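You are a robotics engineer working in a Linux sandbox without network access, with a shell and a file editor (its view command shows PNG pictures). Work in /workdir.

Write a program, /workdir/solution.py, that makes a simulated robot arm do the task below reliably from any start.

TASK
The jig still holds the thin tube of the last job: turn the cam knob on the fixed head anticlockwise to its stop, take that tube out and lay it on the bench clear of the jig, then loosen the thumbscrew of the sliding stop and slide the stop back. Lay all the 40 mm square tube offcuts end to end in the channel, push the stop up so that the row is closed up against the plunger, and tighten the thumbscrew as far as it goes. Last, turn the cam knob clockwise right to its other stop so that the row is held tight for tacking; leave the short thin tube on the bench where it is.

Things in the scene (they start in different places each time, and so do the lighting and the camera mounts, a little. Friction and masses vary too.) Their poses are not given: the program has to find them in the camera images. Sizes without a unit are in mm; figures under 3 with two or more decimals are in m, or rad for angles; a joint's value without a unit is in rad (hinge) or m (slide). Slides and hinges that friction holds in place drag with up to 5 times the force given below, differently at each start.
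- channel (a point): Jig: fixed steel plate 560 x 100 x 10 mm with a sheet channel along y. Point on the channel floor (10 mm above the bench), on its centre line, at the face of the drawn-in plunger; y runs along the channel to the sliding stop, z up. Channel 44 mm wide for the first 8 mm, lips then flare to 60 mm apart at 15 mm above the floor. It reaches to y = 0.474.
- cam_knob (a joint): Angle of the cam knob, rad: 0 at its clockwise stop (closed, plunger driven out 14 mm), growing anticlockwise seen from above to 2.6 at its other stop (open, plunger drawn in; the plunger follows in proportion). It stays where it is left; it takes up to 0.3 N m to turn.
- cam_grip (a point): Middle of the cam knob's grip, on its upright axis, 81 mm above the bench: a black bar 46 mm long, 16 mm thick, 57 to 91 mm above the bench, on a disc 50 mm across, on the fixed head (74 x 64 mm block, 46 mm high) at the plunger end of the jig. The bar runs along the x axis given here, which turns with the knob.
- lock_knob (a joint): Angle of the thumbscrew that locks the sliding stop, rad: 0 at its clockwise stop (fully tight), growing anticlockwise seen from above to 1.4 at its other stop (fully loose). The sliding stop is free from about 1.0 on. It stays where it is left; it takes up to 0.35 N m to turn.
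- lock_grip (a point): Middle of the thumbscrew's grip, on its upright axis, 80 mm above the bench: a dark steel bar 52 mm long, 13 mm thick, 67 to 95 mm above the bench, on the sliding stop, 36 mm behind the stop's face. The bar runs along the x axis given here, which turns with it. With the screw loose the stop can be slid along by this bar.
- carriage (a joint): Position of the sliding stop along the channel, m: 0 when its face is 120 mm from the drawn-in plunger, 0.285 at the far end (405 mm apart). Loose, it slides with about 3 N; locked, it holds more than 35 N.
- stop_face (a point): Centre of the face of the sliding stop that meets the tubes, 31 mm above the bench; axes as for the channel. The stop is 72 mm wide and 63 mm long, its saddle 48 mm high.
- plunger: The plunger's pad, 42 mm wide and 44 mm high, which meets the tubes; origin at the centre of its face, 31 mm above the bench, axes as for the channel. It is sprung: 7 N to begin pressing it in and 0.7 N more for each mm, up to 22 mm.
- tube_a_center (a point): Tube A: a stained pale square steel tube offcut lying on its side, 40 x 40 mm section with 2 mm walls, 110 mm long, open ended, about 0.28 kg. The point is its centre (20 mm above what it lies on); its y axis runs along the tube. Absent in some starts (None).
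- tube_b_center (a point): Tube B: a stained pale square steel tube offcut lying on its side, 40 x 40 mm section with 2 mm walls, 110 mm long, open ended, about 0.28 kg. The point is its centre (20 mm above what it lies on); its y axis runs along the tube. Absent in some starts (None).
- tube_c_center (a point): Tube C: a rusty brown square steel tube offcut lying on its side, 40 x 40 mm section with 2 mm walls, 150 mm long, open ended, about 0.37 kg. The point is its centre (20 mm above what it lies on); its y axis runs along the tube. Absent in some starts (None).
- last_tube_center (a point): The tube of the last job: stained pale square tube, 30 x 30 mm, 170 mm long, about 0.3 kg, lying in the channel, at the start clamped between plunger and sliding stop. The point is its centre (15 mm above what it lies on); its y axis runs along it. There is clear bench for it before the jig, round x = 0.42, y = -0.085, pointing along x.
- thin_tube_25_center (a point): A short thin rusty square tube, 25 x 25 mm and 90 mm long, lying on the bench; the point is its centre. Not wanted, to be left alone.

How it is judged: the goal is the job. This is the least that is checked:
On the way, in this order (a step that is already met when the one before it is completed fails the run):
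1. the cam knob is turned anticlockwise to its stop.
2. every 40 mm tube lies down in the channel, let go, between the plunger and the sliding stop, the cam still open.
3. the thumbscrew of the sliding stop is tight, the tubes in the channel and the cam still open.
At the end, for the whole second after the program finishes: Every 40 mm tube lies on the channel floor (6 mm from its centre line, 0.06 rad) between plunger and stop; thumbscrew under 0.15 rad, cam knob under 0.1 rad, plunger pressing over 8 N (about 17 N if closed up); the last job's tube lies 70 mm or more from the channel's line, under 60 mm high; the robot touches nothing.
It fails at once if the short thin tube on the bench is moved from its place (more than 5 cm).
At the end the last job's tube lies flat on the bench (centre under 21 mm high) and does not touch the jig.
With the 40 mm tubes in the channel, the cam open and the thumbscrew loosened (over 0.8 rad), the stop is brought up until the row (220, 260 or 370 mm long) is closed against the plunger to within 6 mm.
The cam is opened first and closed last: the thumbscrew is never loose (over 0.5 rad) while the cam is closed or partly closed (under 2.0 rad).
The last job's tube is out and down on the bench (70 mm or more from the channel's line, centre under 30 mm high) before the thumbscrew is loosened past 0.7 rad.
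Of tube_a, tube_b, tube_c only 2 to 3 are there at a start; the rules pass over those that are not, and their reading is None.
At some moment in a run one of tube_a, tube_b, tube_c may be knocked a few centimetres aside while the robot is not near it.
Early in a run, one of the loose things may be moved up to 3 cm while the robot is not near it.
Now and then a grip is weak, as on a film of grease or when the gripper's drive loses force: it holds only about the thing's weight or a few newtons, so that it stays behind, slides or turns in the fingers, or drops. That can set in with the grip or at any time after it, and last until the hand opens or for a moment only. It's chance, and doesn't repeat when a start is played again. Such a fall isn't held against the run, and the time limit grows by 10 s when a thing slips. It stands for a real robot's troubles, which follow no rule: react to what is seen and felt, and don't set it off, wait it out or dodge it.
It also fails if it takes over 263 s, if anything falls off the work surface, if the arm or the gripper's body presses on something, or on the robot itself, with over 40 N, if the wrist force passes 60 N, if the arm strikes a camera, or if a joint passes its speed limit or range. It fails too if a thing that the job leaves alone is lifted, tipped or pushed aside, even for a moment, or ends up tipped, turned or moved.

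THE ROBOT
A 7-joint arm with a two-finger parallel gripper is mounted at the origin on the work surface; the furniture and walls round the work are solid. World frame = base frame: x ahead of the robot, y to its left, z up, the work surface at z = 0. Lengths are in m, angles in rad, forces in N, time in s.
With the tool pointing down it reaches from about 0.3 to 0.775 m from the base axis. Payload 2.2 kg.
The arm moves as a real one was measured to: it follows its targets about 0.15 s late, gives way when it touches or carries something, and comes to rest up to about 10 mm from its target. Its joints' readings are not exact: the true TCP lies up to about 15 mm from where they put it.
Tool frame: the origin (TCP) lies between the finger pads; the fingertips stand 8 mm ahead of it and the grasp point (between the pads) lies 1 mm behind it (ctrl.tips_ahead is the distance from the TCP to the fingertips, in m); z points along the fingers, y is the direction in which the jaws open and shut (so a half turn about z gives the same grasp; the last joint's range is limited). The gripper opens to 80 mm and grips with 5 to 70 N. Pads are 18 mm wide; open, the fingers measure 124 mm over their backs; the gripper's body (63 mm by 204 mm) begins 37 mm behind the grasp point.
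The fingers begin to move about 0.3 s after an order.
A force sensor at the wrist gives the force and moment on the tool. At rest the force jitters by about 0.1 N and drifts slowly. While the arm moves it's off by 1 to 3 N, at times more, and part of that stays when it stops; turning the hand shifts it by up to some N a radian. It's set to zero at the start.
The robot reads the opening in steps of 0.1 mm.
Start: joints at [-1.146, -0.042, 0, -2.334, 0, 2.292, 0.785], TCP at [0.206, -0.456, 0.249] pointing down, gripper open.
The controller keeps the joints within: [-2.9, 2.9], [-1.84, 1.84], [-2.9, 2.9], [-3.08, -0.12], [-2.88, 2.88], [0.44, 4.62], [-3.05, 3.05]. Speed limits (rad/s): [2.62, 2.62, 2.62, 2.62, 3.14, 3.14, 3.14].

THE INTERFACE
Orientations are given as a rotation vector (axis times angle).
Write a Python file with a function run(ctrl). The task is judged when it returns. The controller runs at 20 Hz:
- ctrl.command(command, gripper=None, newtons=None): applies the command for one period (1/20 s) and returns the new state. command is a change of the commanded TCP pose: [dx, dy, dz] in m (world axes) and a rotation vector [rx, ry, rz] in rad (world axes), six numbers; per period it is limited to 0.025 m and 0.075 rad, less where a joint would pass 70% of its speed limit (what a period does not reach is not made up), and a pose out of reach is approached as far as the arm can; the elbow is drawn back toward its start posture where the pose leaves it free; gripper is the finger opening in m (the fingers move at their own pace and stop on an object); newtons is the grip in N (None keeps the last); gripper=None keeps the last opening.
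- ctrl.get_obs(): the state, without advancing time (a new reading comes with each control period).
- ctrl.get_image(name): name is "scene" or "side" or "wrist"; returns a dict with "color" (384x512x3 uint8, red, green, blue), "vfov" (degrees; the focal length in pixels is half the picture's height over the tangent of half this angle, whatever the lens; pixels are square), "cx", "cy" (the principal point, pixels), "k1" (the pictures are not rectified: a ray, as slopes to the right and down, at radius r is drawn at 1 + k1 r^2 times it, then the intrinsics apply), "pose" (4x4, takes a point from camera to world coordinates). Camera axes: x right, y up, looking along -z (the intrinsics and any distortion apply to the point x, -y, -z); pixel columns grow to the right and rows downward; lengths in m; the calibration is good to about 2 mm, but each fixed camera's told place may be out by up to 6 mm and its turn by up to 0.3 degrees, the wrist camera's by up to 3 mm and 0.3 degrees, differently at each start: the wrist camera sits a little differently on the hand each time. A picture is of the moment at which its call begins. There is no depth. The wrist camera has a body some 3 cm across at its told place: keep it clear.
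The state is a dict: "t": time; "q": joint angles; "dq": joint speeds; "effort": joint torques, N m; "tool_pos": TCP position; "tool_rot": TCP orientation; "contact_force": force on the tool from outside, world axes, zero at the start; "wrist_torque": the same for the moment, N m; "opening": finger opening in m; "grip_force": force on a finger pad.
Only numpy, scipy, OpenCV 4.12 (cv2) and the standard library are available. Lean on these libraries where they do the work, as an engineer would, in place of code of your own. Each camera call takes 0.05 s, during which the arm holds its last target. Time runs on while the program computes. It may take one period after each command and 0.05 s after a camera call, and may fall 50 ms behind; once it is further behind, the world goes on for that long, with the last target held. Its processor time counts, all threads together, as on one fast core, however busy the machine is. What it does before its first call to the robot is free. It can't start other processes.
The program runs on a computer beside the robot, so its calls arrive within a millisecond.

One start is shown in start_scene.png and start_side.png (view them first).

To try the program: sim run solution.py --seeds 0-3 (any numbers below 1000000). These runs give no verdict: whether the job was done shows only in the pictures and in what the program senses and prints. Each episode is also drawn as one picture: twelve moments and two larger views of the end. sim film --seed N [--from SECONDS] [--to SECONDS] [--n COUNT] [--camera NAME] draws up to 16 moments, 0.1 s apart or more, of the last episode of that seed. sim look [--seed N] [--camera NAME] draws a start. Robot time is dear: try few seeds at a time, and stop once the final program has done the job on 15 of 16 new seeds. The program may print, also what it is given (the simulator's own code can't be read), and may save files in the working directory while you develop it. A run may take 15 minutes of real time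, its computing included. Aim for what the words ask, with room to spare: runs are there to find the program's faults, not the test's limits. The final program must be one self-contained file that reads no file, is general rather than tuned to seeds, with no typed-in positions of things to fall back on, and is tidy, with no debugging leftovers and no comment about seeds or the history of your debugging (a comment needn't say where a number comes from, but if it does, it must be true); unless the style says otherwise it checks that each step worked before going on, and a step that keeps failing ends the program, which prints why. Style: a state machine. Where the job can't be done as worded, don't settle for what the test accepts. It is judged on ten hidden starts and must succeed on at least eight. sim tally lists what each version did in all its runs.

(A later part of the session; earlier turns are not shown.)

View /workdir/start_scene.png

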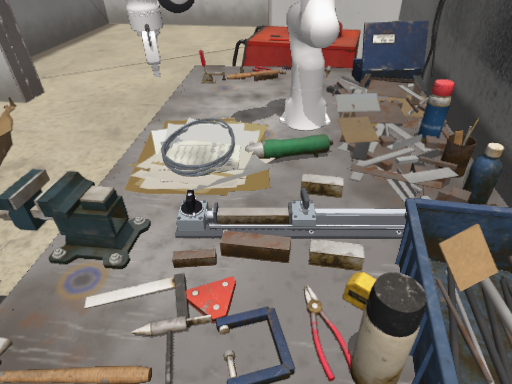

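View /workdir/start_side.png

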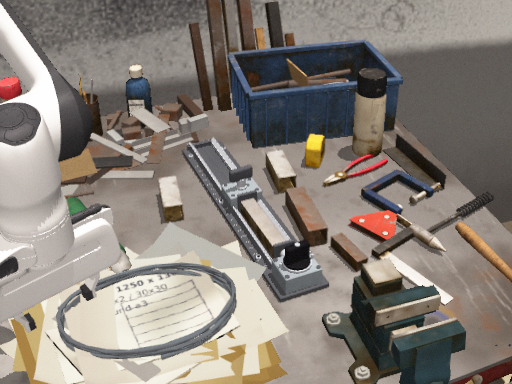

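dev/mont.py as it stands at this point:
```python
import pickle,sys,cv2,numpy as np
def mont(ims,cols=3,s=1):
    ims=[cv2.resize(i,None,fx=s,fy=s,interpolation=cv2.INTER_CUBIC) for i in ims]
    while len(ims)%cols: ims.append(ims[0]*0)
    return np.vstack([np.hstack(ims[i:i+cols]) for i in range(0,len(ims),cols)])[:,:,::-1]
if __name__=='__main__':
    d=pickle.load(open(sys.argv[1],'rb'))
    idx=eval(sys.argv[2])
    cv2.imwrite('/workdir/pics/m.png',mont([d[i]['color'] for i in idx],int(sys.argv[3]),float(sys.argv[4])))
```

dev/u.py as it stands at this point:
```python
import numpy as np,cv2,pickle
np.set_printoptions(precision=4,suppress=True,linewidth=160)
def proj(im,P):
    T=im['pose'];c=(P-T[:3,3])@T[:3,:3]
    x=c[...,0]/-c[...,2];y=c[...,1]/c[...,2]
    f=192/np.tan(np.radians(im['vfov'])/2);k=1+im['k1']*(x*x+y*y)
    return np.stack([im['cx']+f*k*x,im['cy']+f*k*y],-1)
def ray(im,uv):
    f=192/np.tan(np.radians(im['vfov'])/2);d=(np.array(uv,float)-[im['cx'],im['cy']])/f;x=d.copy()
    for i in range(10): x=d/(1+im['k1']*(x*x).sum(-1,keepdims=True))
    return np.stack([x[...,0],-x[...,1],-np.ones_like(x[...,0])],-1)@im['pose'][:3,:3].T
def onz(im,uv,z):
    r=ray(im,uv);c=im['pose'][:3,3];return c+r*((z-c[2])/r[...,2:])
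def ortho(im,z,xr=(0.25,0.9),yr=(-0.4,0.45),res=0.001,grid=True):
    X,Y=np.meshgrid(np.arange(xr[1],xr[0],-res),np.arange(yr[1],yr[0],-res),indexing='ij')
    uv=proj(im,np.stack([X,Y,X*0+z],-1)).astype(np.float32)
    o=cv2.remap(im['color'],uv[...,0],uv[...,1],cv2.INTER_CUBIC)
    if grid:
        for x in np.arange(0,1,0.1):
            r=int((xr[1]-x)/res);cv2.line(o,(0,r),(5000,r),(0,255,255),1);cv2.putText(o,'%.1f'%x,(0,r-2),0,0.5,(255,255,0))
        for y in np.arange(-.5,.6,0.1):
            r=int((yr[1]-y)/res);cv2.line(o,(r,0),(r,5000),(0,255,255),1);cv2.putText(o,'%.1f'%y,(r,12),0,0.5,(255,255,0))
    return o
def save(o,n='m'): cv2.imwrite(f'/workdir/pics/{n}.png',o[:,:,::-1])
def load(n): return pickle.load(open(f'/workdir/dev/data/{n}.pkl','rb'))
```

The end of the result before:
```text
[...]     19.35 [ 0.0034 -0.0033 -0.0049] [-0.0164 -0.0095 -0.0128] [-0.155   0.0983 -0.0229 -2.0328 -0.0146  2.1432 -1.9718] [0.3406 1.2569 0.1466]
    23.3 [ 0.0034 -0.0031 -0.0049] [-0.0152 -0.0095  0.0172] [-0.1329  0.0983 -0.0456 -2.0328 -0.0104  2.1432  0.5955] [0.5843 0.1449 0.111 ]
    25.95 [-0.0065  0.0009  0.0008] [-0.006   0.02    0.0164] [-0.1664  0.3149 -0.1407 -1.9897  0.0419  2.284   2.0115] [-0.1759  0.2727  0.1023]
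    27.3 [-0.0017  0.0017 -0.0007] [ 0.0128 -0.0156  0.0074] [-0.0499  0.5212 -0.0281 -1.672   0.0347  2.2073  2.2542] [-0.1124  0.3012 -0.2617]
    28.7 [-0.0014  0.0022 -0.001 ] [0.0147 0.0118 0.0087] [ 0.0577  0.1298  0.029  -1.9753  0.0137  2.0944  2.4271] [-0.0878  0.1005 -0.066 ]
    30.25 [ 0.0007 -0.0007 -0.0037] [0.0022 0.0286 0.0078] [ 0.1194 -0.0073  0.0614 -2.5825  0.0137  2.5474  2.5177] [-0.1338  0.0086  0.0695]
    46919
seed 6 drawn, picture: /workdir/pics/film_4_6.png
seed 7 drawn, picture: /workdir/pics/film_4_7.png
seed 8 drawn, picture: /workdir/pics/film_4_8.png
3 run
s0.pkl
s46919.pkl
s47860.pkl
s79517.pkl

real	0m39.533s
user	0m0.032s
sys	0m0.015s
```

```bash
cd /workdir/dev; mv data/s79517.pkl data/s6.pkl; mv data/s47860.pkl data/s7.pkl; mv data/s46919.pkl data/s8.pkl; python3 mont.py data/s6.pkl 'range(3,21)' 3 1; cp ../pics/m.png ../pics/m2.png; python3 mont.py data/s7.pkl '[8,9,10,11]' 2 2
```

View /workdir/pics/m2.png

View /workdir/pics/m.png

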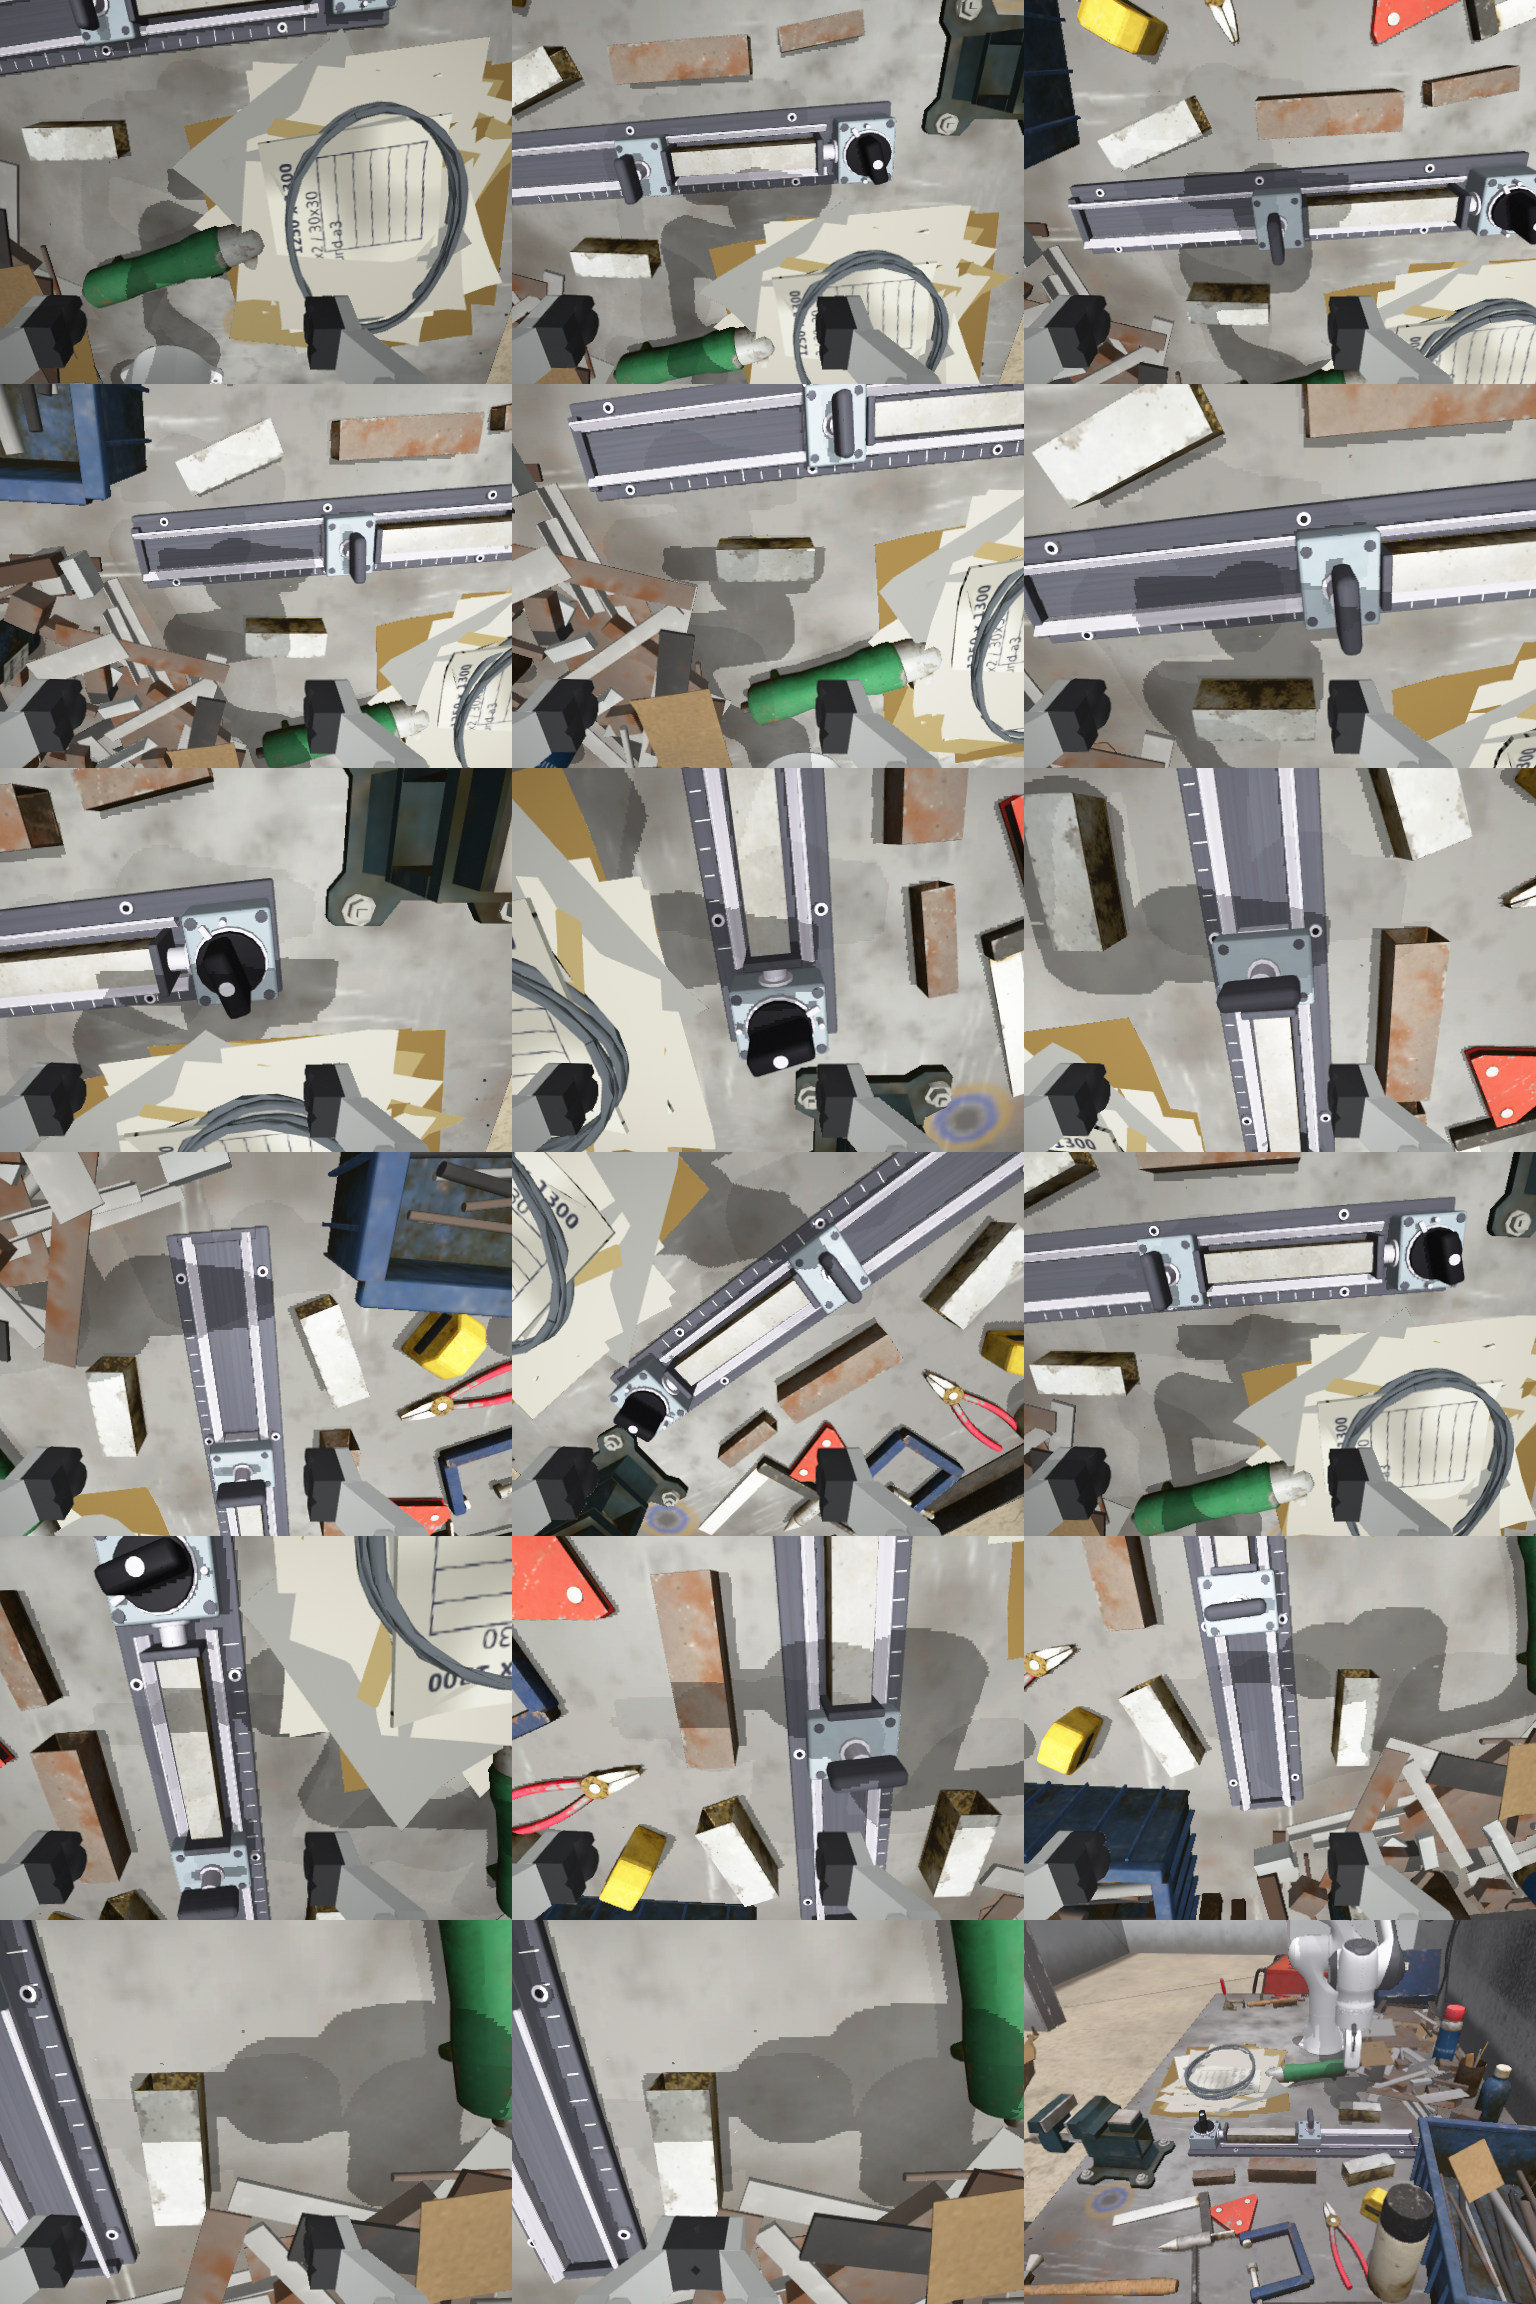

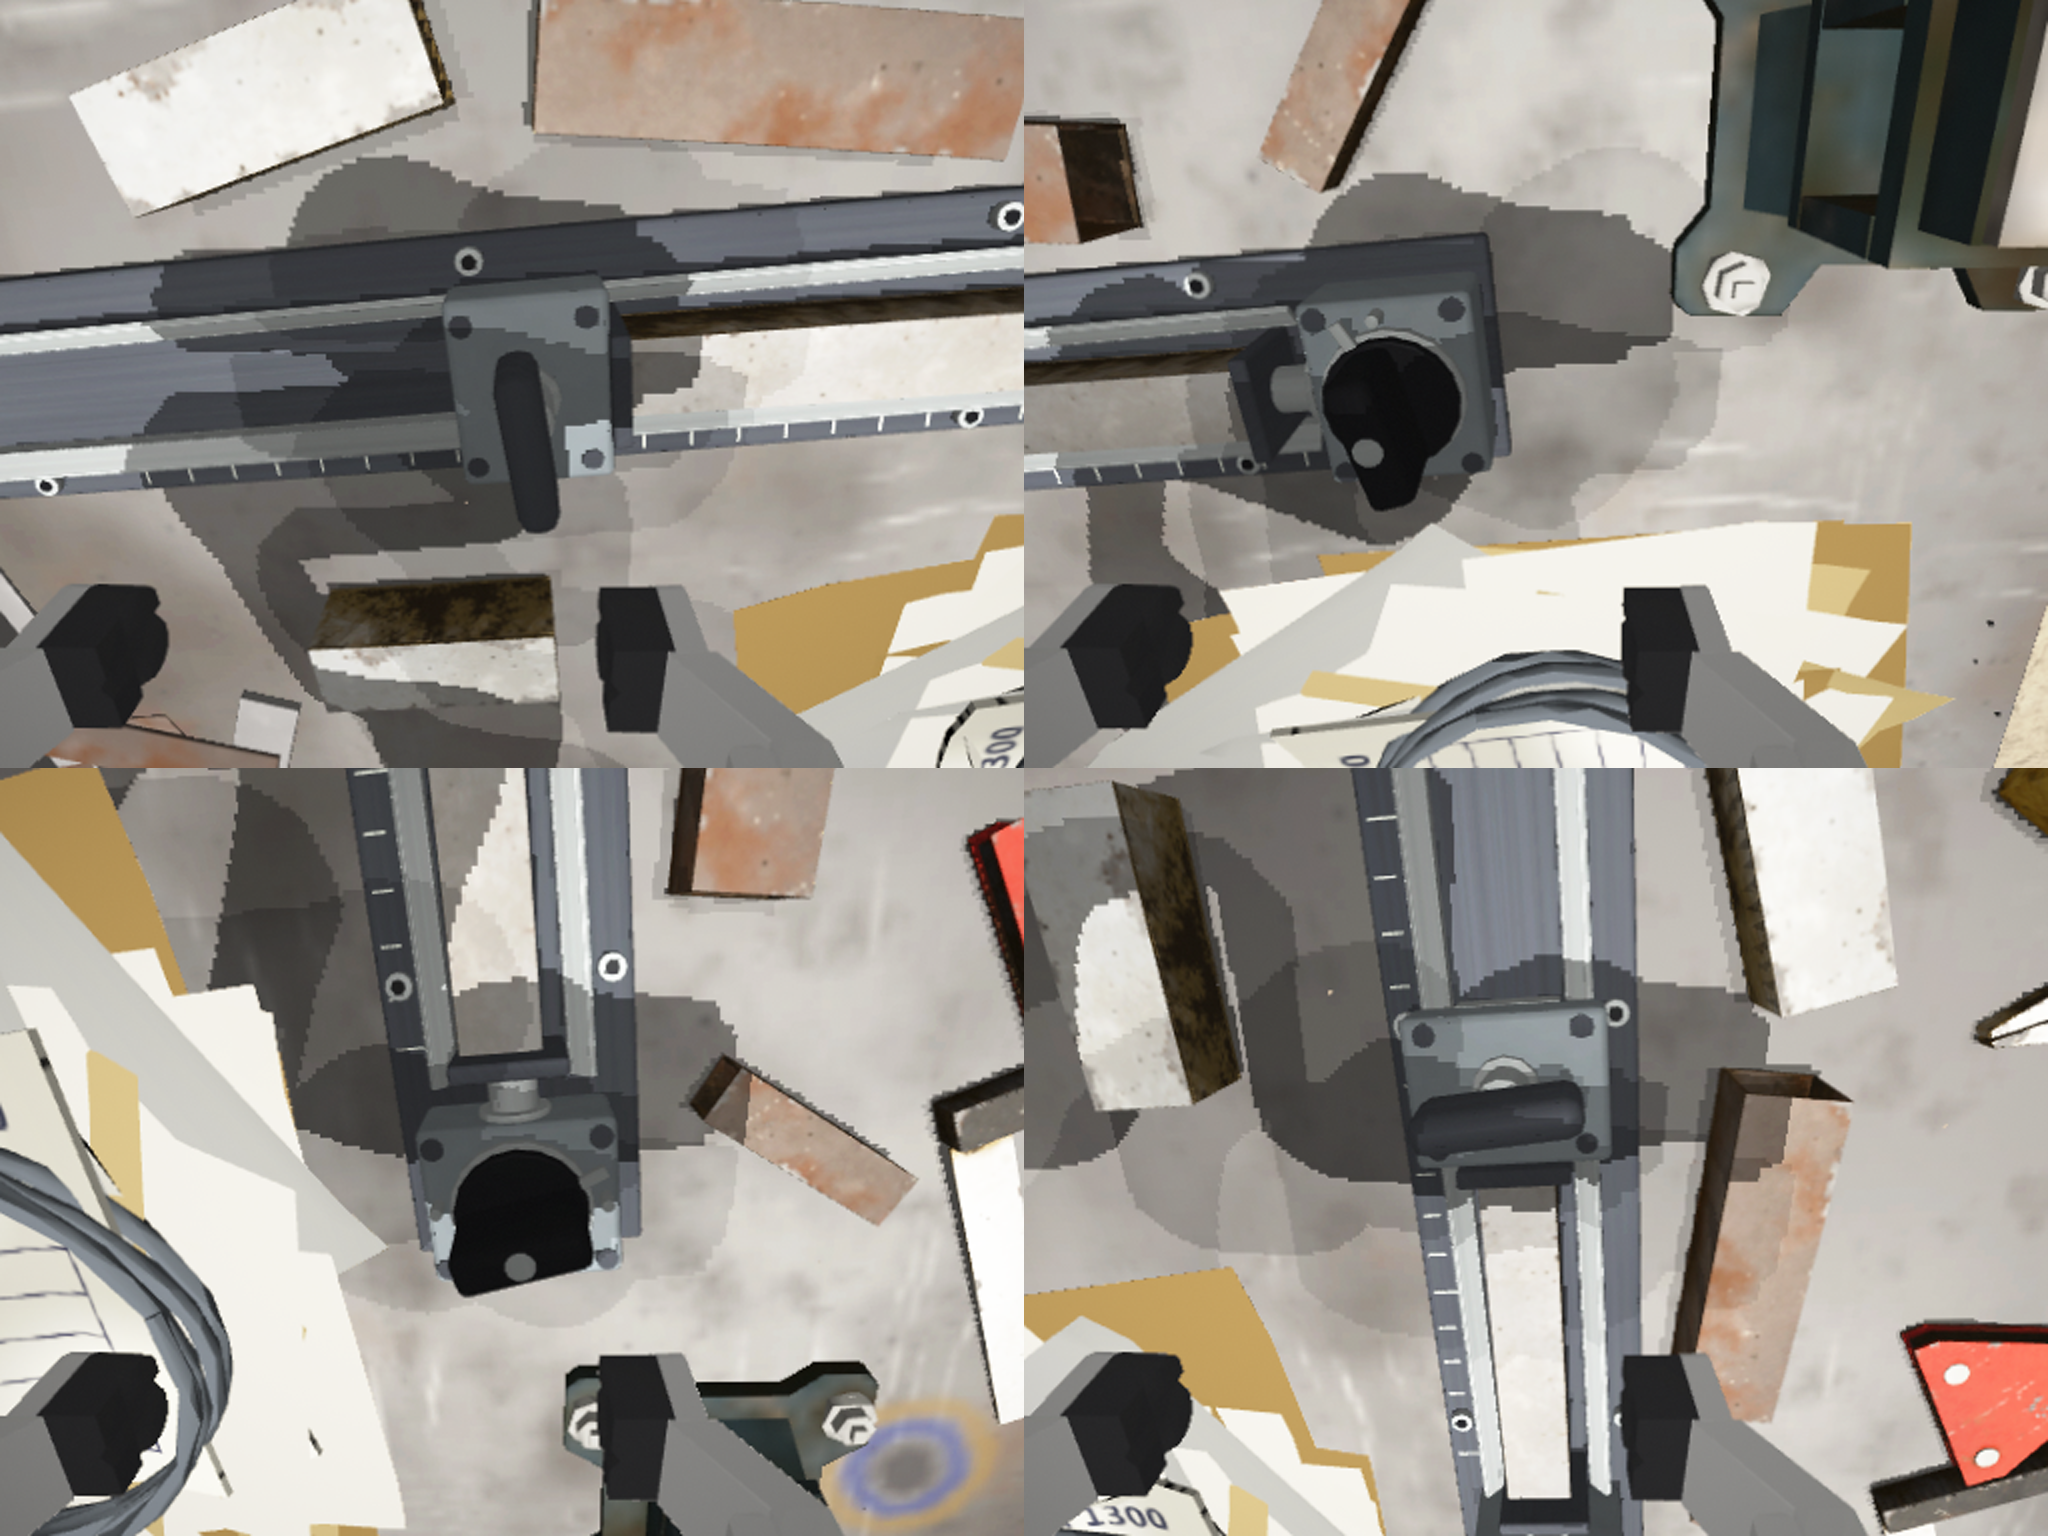

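```bash
cd /workdir/dev; cat >> u.py <<'E'
from scipy.spatial.transform import Rotation as R
DH=[(0,.333,0),(0,0,-np.pi/2),(0,.316,np.pi/2),(.0825,0,np.pi/2),(-.0825,.384,-np.pi/2),(0,0,np.pi/2),(.088,0,np.pi/2)]
def fk(q):
    T=np.eye(4)
    for (a,d,al),t in zip(DH,q):
        ca,sa,c,s=np.cos(al),np.sin(al),np.cos(t),np.sin(t)
        T=T@np.array([[c,-s,0,a],[s*ca,c*ca,-sa,-d*sa],[s*sa,c*sa,ca,d*ca],[0,0,0,1]])
    return T
def se3(p,r):
    T=np.eye(4);T[:3,:3]=R.from_rotvec(r).as_matrix();T[:3,3]=p;return T
E
cat > t1.py <<'E'
from u import *
from scipy.ndimage import maximum_filter
d=load('s6')
for im in d[2:8]:
    o=im['obs'];X=np.linalg.inv(fk(o['q']))@se3(o['tool_pos'],o['tool_rot']);print(X[:3,3],R.from_matrix(X[:3,:3]).as_rotvec(), (np.linalg.inv(se3(o['tool_pos'],o['tool_rot']))@im['pose'])[:3,3])
save(np.vstack([ortho(d[i],z,(0.5,0.66),(-0.36,0.3),0.0004,False) for i,z in [(5,0.013),(14,0.013),(9,0.046),(8,0.048),(15,0.091)]]))
E
python3 t1.py
```

View /workdir/pics/m.png

```text
[-0.     -0.      0.2112] [ 0.     -0.     -0.7854] [ 0.0842  0.0246 -0.0851]
[-0.     -0.      0.2112] [ 0.      0.     -0.7854] [ 0.0841  0.0248 -0.085 ]
[ 0.     -0.      0.2112] [ 0.     -0.     -0.7854] [ 0.0842  0.0246 -0.0852]
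[-0.     -0.      0.2112] [ 0.     -0.     -0.7854] [ 0.0842  0.0248 -0.0852]
[-0.     -0.      0.2112] [ 0.     -0.     -0.7854] [ 0.0842  0.0248 -0.0851]
[-0.     -0.      0.2112] [ 0.     -0.     -0.7854] [ 0.0842  0.0247 -0.0851]
```

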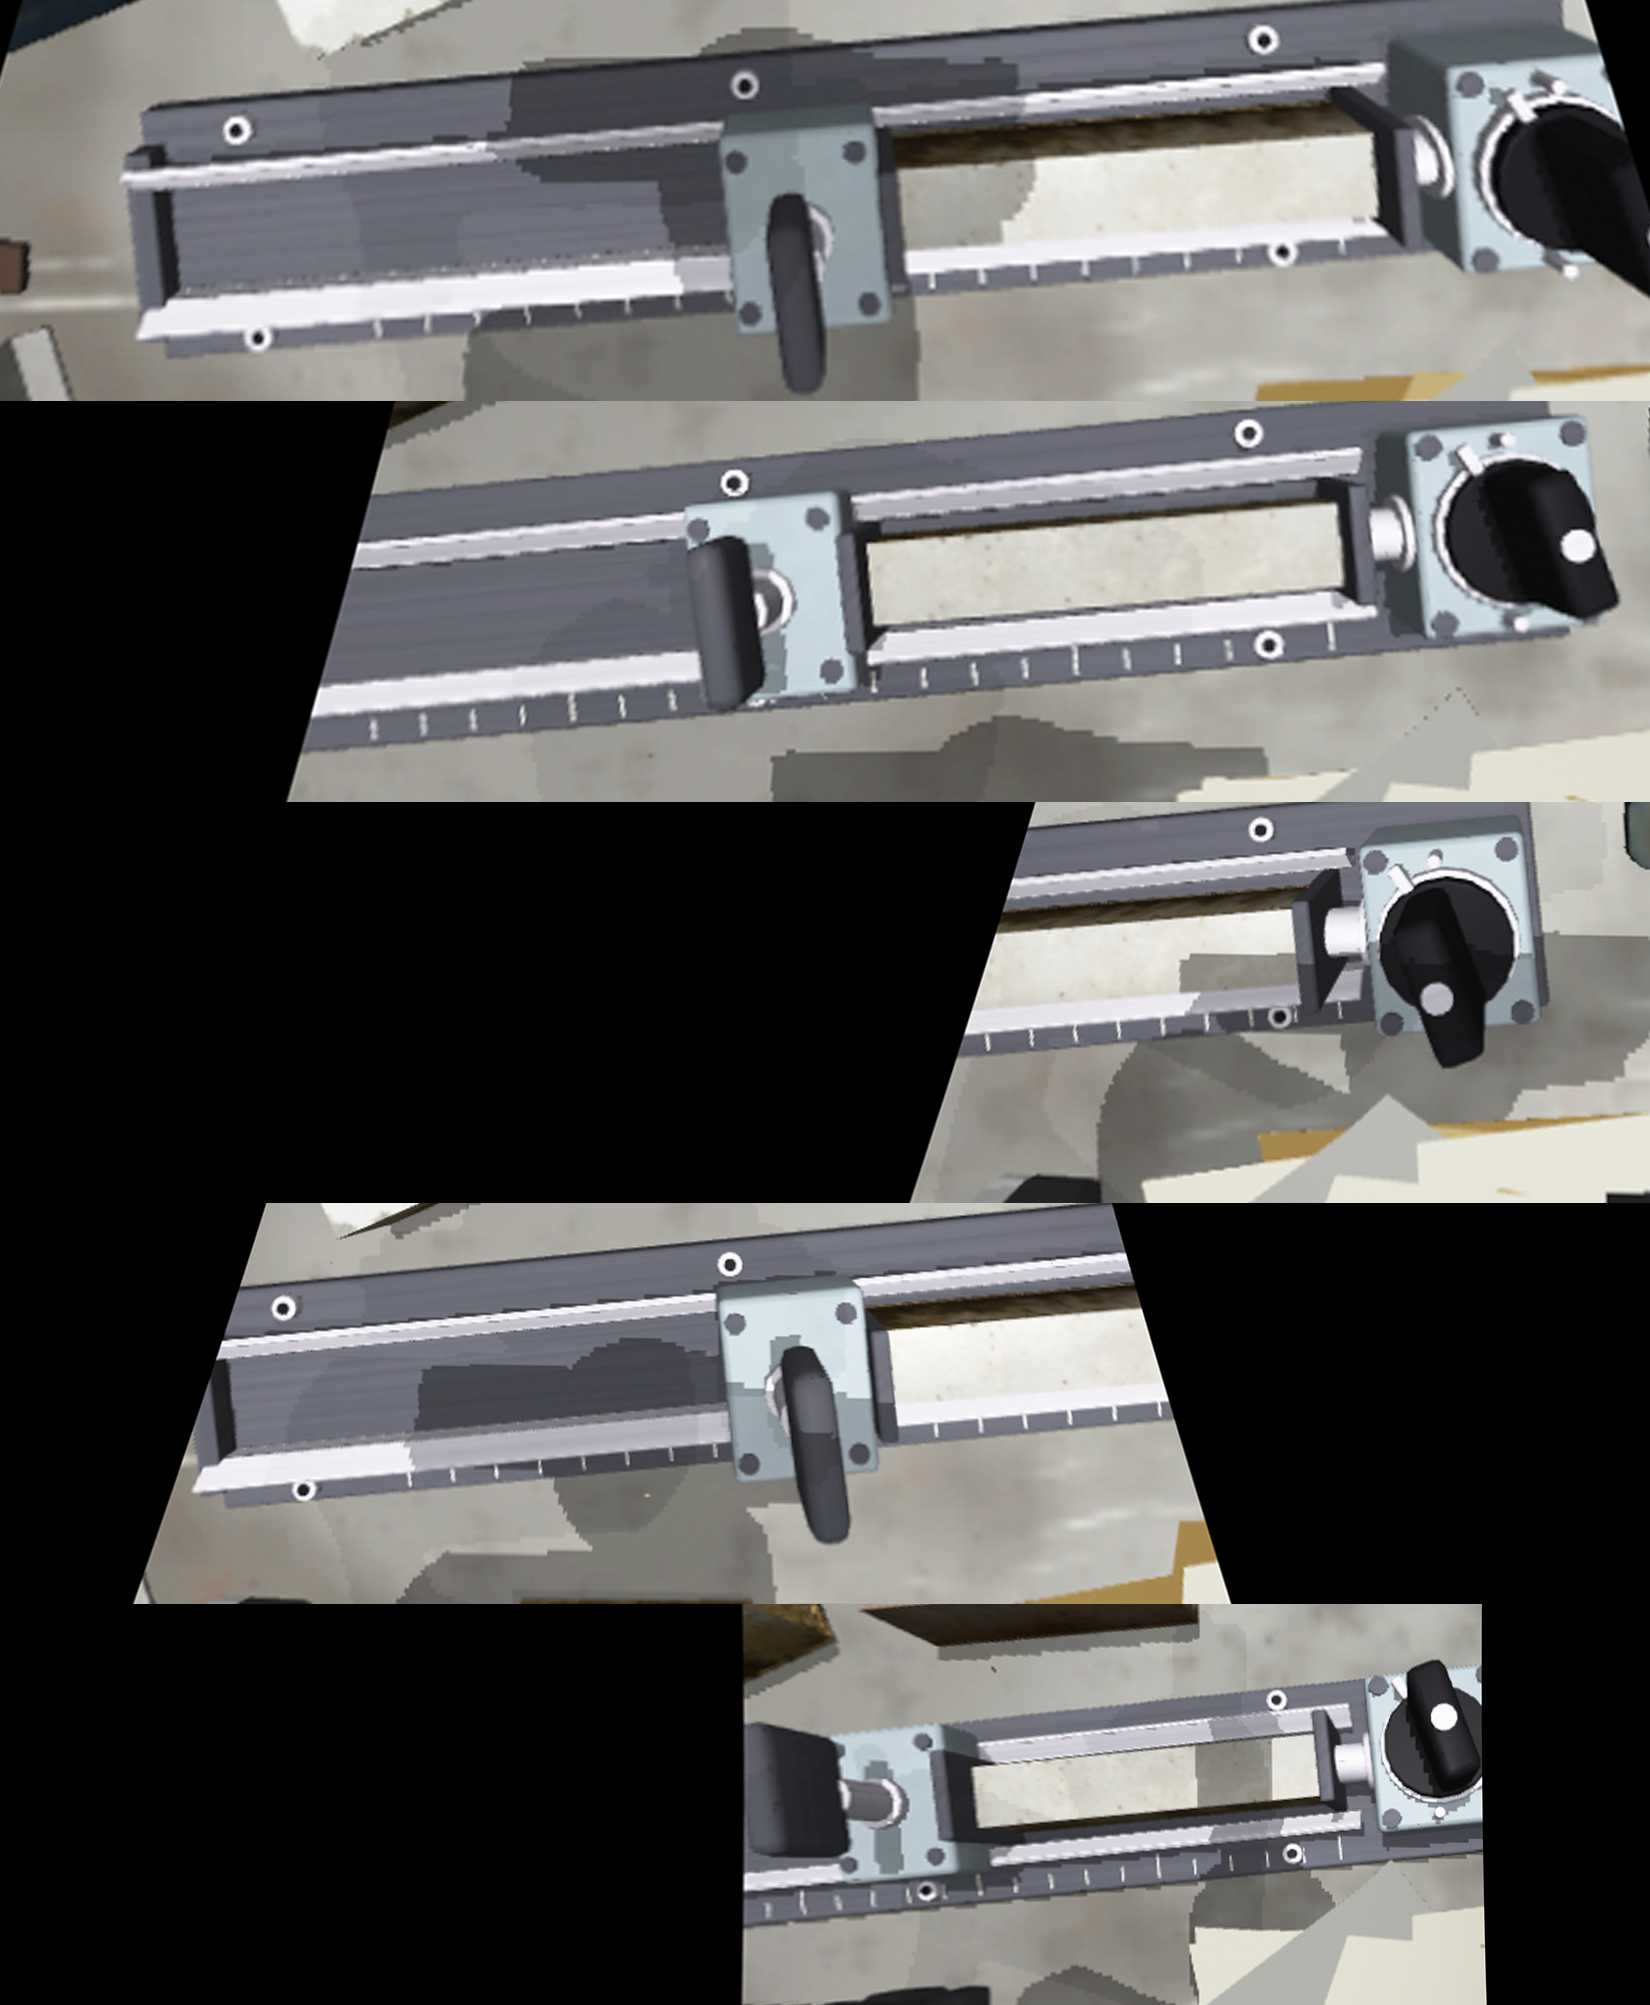

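```bash
cd /workdir/dev; cat > ba.py <<'E'
from u import *
from scipy.optimize import least_squares
from scipy.ndimage import maximum_filter
TOOL=se3([0,0,.2112],[0,0,-np.pi/4])
def templ(kind,res):
    r0={'ring':.0075,'screw':.0065,'dot':.008}[kind];n=int(r0/res);g=np.arange(-n,n+1)*res;r=np.hypot(*np.meshgrid(g,g))
    t={'ring':(r>.0025)&(r<.0055),'screw':r>.0044,'dot':r<.0055}[kind]
    return cv2.GaussianBlur(t.astype(np.float32),(0,0),.0007/res)
def spot(im,P,kind,rad,res=.0004):
    t=templ(kind,res);n=int(rad/res);m=n+len(t)//2;g=np.arange(-m,m+1)*res
    X,Y=np.meshgrid(g,g,indexing='ij');uv=proj(im,P+np.stack([X,Y,0*X],-1)).astype(np.float32)
    c=uv[m,m]
    if not(8<c[0]<504 and 8<c[1]<376):return None,0
    a=cv2.remap(im['log'],uv[...,0],uv[...,1],cv2.INTER_CUBIC,borderMode=cv2.BORDER_REPLICATE)
    s=cv2.matchTemplate(a,t,cv2.TM_CCOEFF_NORMED);i,j=np.unravel_index(s.argmax(),s.shape)
    if min(i,j)==0 or max(i,j)==2*n:return None,0
    f=lambda a,b,c:.5*(a-c)/(a-2*b+c)
    return proj(im,P+[(i-n+f(*s[i-1:i+2,j]))*res,(j-n+f(*s[i,j-1:j+2]))*res,0]),s[i,j]
L=np.array([[sx*.042,y,.013] for y in(.035,.24,.445) for sx in(-1,1)]+[[sx*.031,y,.046] for y in(-.019,-.071) for sx in(-1,1)]+[[0,-.045,.091]]+[[sx*.028,.216+y,.048] for y in(-.022,.022) for sx in(-1,1)])
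K=['ring']*6+['screw']*4+['dot']+['screw']*4
def findjig(im):
    o=ortho(im,.013,(.45,.72),(-.35,.35),.001,False);a=np.log(o.astype(np.float32).mean(2)+10)
    t=templ('ring',.001);s=cv2.matchTemplate(a,t,cv2.TM_CCOEFF_NORMED);s=np.pad(s,len(t)//2);s=maximum_filter(s,5);best=(0,)
    for th in np.arange(-.2,.2,.005):
        P=L[:6,:2]@np.array([[np.cos(th),np.sin(th)],[-np.sin(th),np.cos(th)]])
        S=sum(np.roll(np.maximum(s,0)**3,np.round(p/.001).astype(int),(0,1)) for p in P)
        i,j=np.unravel_index(S.argmax(),S.shape)
        if S[i,j]>best[0]:best=(S[i,j],.72-i*.001,.35-j*.001,th)
    return best
for name in ['s6','s7','s8']:
    d=[i for i in load(name) if i['name']=='wrist'][1:-1]
    for im in d: im['log']=np.log(im['color'].astype(np.float32).mean(2)+10);im['p0']=im['pose'].copy();im['q']=im['obs']['q'];im['M']=np.linalg.inv(fk(im['q']))@im['pose']
    b=findjig(d[2]);print(name,b);J=se3([b[1],b[2],0],[0,0,b[3]]);W=L@J[:3,:3].T+J[:3,3]
    W0=W.copy();x=np.zeros(13)
    def setp(x):
        for im in d: im['pose']=fk(im['q']+x[:7])@im['M']@se3(x[7:10],x[10:13])
    for rad in(.012,.006,.004):
        ob=[]
        for a,im in enumerate(d):
            for k in range(len(L)):
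                uv,s=spot(im,W[k],K[k],rad)
                if s>.72:ob.append((a,k,uv))
        def f(v,ws=1):
            setp(v);P=v[13:].reshape(-1,3)
            r=np.array([proj(d[a],P[k])-uv for a,k,uv in ob]).ravel()
            return np.r_[r,v[:7]/.02*ws,v[7:10]/.005,v[10:13]/.01,(P-W0).ravel()/.05,(P[6:10,2].mean()-.0465)/.001,(P[:6,2]-P[:6,2].mean())/.0002]
        s=least_squares(f,np.r_[x,W.ravel()],loss='soft_l1',f_scale=.5,x_scale=.01);x=s.x[:13];W=s.x[13:].reshape(-1,3);r=f(s.x)[:2*len(ob)].reshape(-1,2)
        print(len(ob),np.median(abs(r)),r.std())
    print(x);print([round(float(np.sqrt(np.mean([r[i]**2 for i,o in enumerate(ob) if o[0]==a] or [0]))),2) for a in range(len(d))])
    c=W[:6].mean(0);e=W[4:6].mean(0)-W[:2].mean(0);e/=np.linalg.norm(e);Rm=np.array([[e[1],-e[0],0],[e[0],e[1],0],[0,0,1]])
    print(((W-[c[0],c[1],0])@Rm.T+[0,.24,0]).T*1000)
    print(np.array([(fk(im['q']+x[:7])@TOOL)[:3,3]-(fk(im['q'])@TOOL)[:3,3] for im in d]).T*1000)
    pickle.dump((x,W),open(f'data/cal_{name}.pkl','wb'))
E
python3 ba.py
```

```text
s6 (np.float32(1.6026284), np.float64(0.606), np.float64(-0.242), np.float64(0.08500000000000024))
80 0.08971790791331102 0.1739614064843399
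87 0.0975690991593936 0.19842089407866667
87 0.09860751376234589 0.19859287748263993
[-0.0141  0.0082  0.0039 -0.0032  0.0192 -0.0045 -0.0024 -0.0024  0.0012 -0.0029  0.0016 -0.0027 -0.001 ]
[0.06, 0.09, 0.11, 0.11, 0.2, 0.2, 0.18, 0.52, 0.18, 0.12, 0.19, 0.15, 0.26, 0.15, 0.18, 0.14]
[[-41.1108  41.1061 -41.1537  41.163  -41.0979  41.0933 -31.2457  30.3914 -31.0592  31.0647  -0.0618 -27.1712  26.8275 -27.2653  26.7097]
 [ 39.8346  39.8772 239.9603 240.0486 440.0459 440.2334 -16.1395 -16.4865 -66.0607 -65.7764 -41.3089 199.6142 199.6342 241.1527 240.8897]
 [ 14.9008  14.915   14.9071  14.9078  14.8998  14.9097  46.3063  45.9144  46.664   47.5454  90.9423  48.4631  48.2117  47.9785  47.7374]]
[[-2.5259 -2.7904 -2.2965 -1.3918 -1.9967 -3.2714 -5.0423 -4.7258 -3.5722 -1.5782 -2.9802 -2.973  -4.4605 -3.5317 -2.012  -3.3157]
 [-1.4623 -2.9721 -3.9955 -3.7642 -2.9458 -4.6164 -3.1772 -2.5711 -3.8139 -4.3987 -2.8559 -2.8642 -3.0792 -4.5015 -3.3908 -4.1054]
 [-5.6791 -6.869  -7.1886 -6.9104 -5.9367 -6.5858 -7.4241 -6.578  -6.2053 -6.6    -6.5504 -6.5489 -6.679  -7.349  -6.4924 -5.038 ]]
s7 (np.float32(1.2603388), np.float64(0.602), np.float64(-0.20800000000000007), np.float64(0.055000000000000215))
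78 0.10540489132054631 1.9170747204193481
74 0.0804814853211866 0.16205311290564164
74 0.078631749144634 0.1443463276877989
[-0.0127  0.0088  0.0032 -0.0035  0.0183 -0.004   0.0004 -0.      0.0005 -0.0009  0.0025  0.0001 -0.    ]
[0.07, 0.13, 0.17, 0.19, 0.11, 0.08, 0.17, 0.18, 0.15, 0.06, 0.15, 0.12, 0.19, 0.12, 0.09, 0.19]
[[-41.1026  41.0584 -41.2056  41.2939 -41.1674  41.1232 -30.4556  30.6292 -30.9382  30.5966  -0.0649 -27.2245  26.9177 -27.0914  27.0563]
 [ 39.9502  39.844  239.9029 240.0109 440.2232 440.0688 -15.8777 -16.2424 -65.9886 -65.822  -41.2203 200.2701 200.0598 241.8994 241.8268]
 [ 15.126   15.1299  15.1264  15.1262  15.1174  15.1255  46.7998  46.0026  46.5706  46.7403  91.0976  48.2662  48.5326  48.4643  48.2963]]
[[-2.4676 -2.6997 -2.2994 -1.4345 -2.0561 -3.4232 -4.9879 -4.7065 -3.6907 -1.725  -2.9543 -2.9473 -4.4694 -3.5999 -2.059  -3.5181]
 [-1.2683 -2.6553 -3.616  -3.4451 -2.7154 -4.2965 -2.8029 -2.1982 -3.4794 -4.0967 -2.5757 -2.5854 -2.7666 -4.1209 -3.1158 -3.8711]
 [-6.0493 -7.3917 -7.7436 -7.4249 -6.3457 -7.0529 -7.9208 -7.0793 -6.6719 -7.0872 -7.0055 -7.003  -7.1245 -7.8686 -6.9619 -5.3802]]
s8 (np.float32(1.6489282), np.float64(0.693), np.float64(-0.18800000000000006), np.float64(0.1500000000000003))
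22 0.030077858064487373 0.06291073987308839
32 0.067153987125252 0.167113244842312
32 0.06258861202601906 0.17321813473085124
[-0.0037  0.0081  0.0046 -0.003   0.0193 -0.0048 -0.0045  0.0002  0.0009 -0.0001  0.0008  0.0014  0.0017]
[0.0, 0.15, 0.09, 0.04, 0.1, 0.08, 0.27, 0.24, 0.09, 0.07, 0.22, 0.32, 0.32, 0.05, 0.13, 0.0]
[[-40.7345  40.6595 -41.5733  41.7234 -42.8624  42.7873 -50.9681  29.3794 -50.7286  29.1095  -1.7551 -28.5144  27.4848 -28.2861  18.3087]
 [ 45.1554  29.6605 245.3642 234.6577 445.5072 439.655  -10.9019 -24.2817 -60.6919 -76.281  -50.1205 189.0216 188.731  233.021  229.827 ]
 [ 16.3327  16.3268  16.3235  16.3268  16.3244  16.3268  48.103   44.8843  48.1356  44.8843  91.      48.      48.      48.      43.6727]]
[[-0.8562 -1.1205 -2.2819 -2.6972 -2.8339 -3.7704 -2.0016 -2.2414 -3.5181 -3.53   -1.8097 -1.804  -2.4251 -2.9564 -2.5764 -4.1299]
 [ 3.5246  3.9359  3.5308  3.1565  2.6066  2.0754  3.678   3.8926  2.6582  2.0574  3.4159  3.4082  3.3003  3.0317  3.057   0.6779]
 [-5.6064 -6.7447 -7.0549 -6.7899 -5.8474 -6.4905 -7.3424 -6.4603 -6.0953 -6.4851 -6.4547 -6.4542 -6.6038 -7.2519 -6.392  -4.9665]]
```

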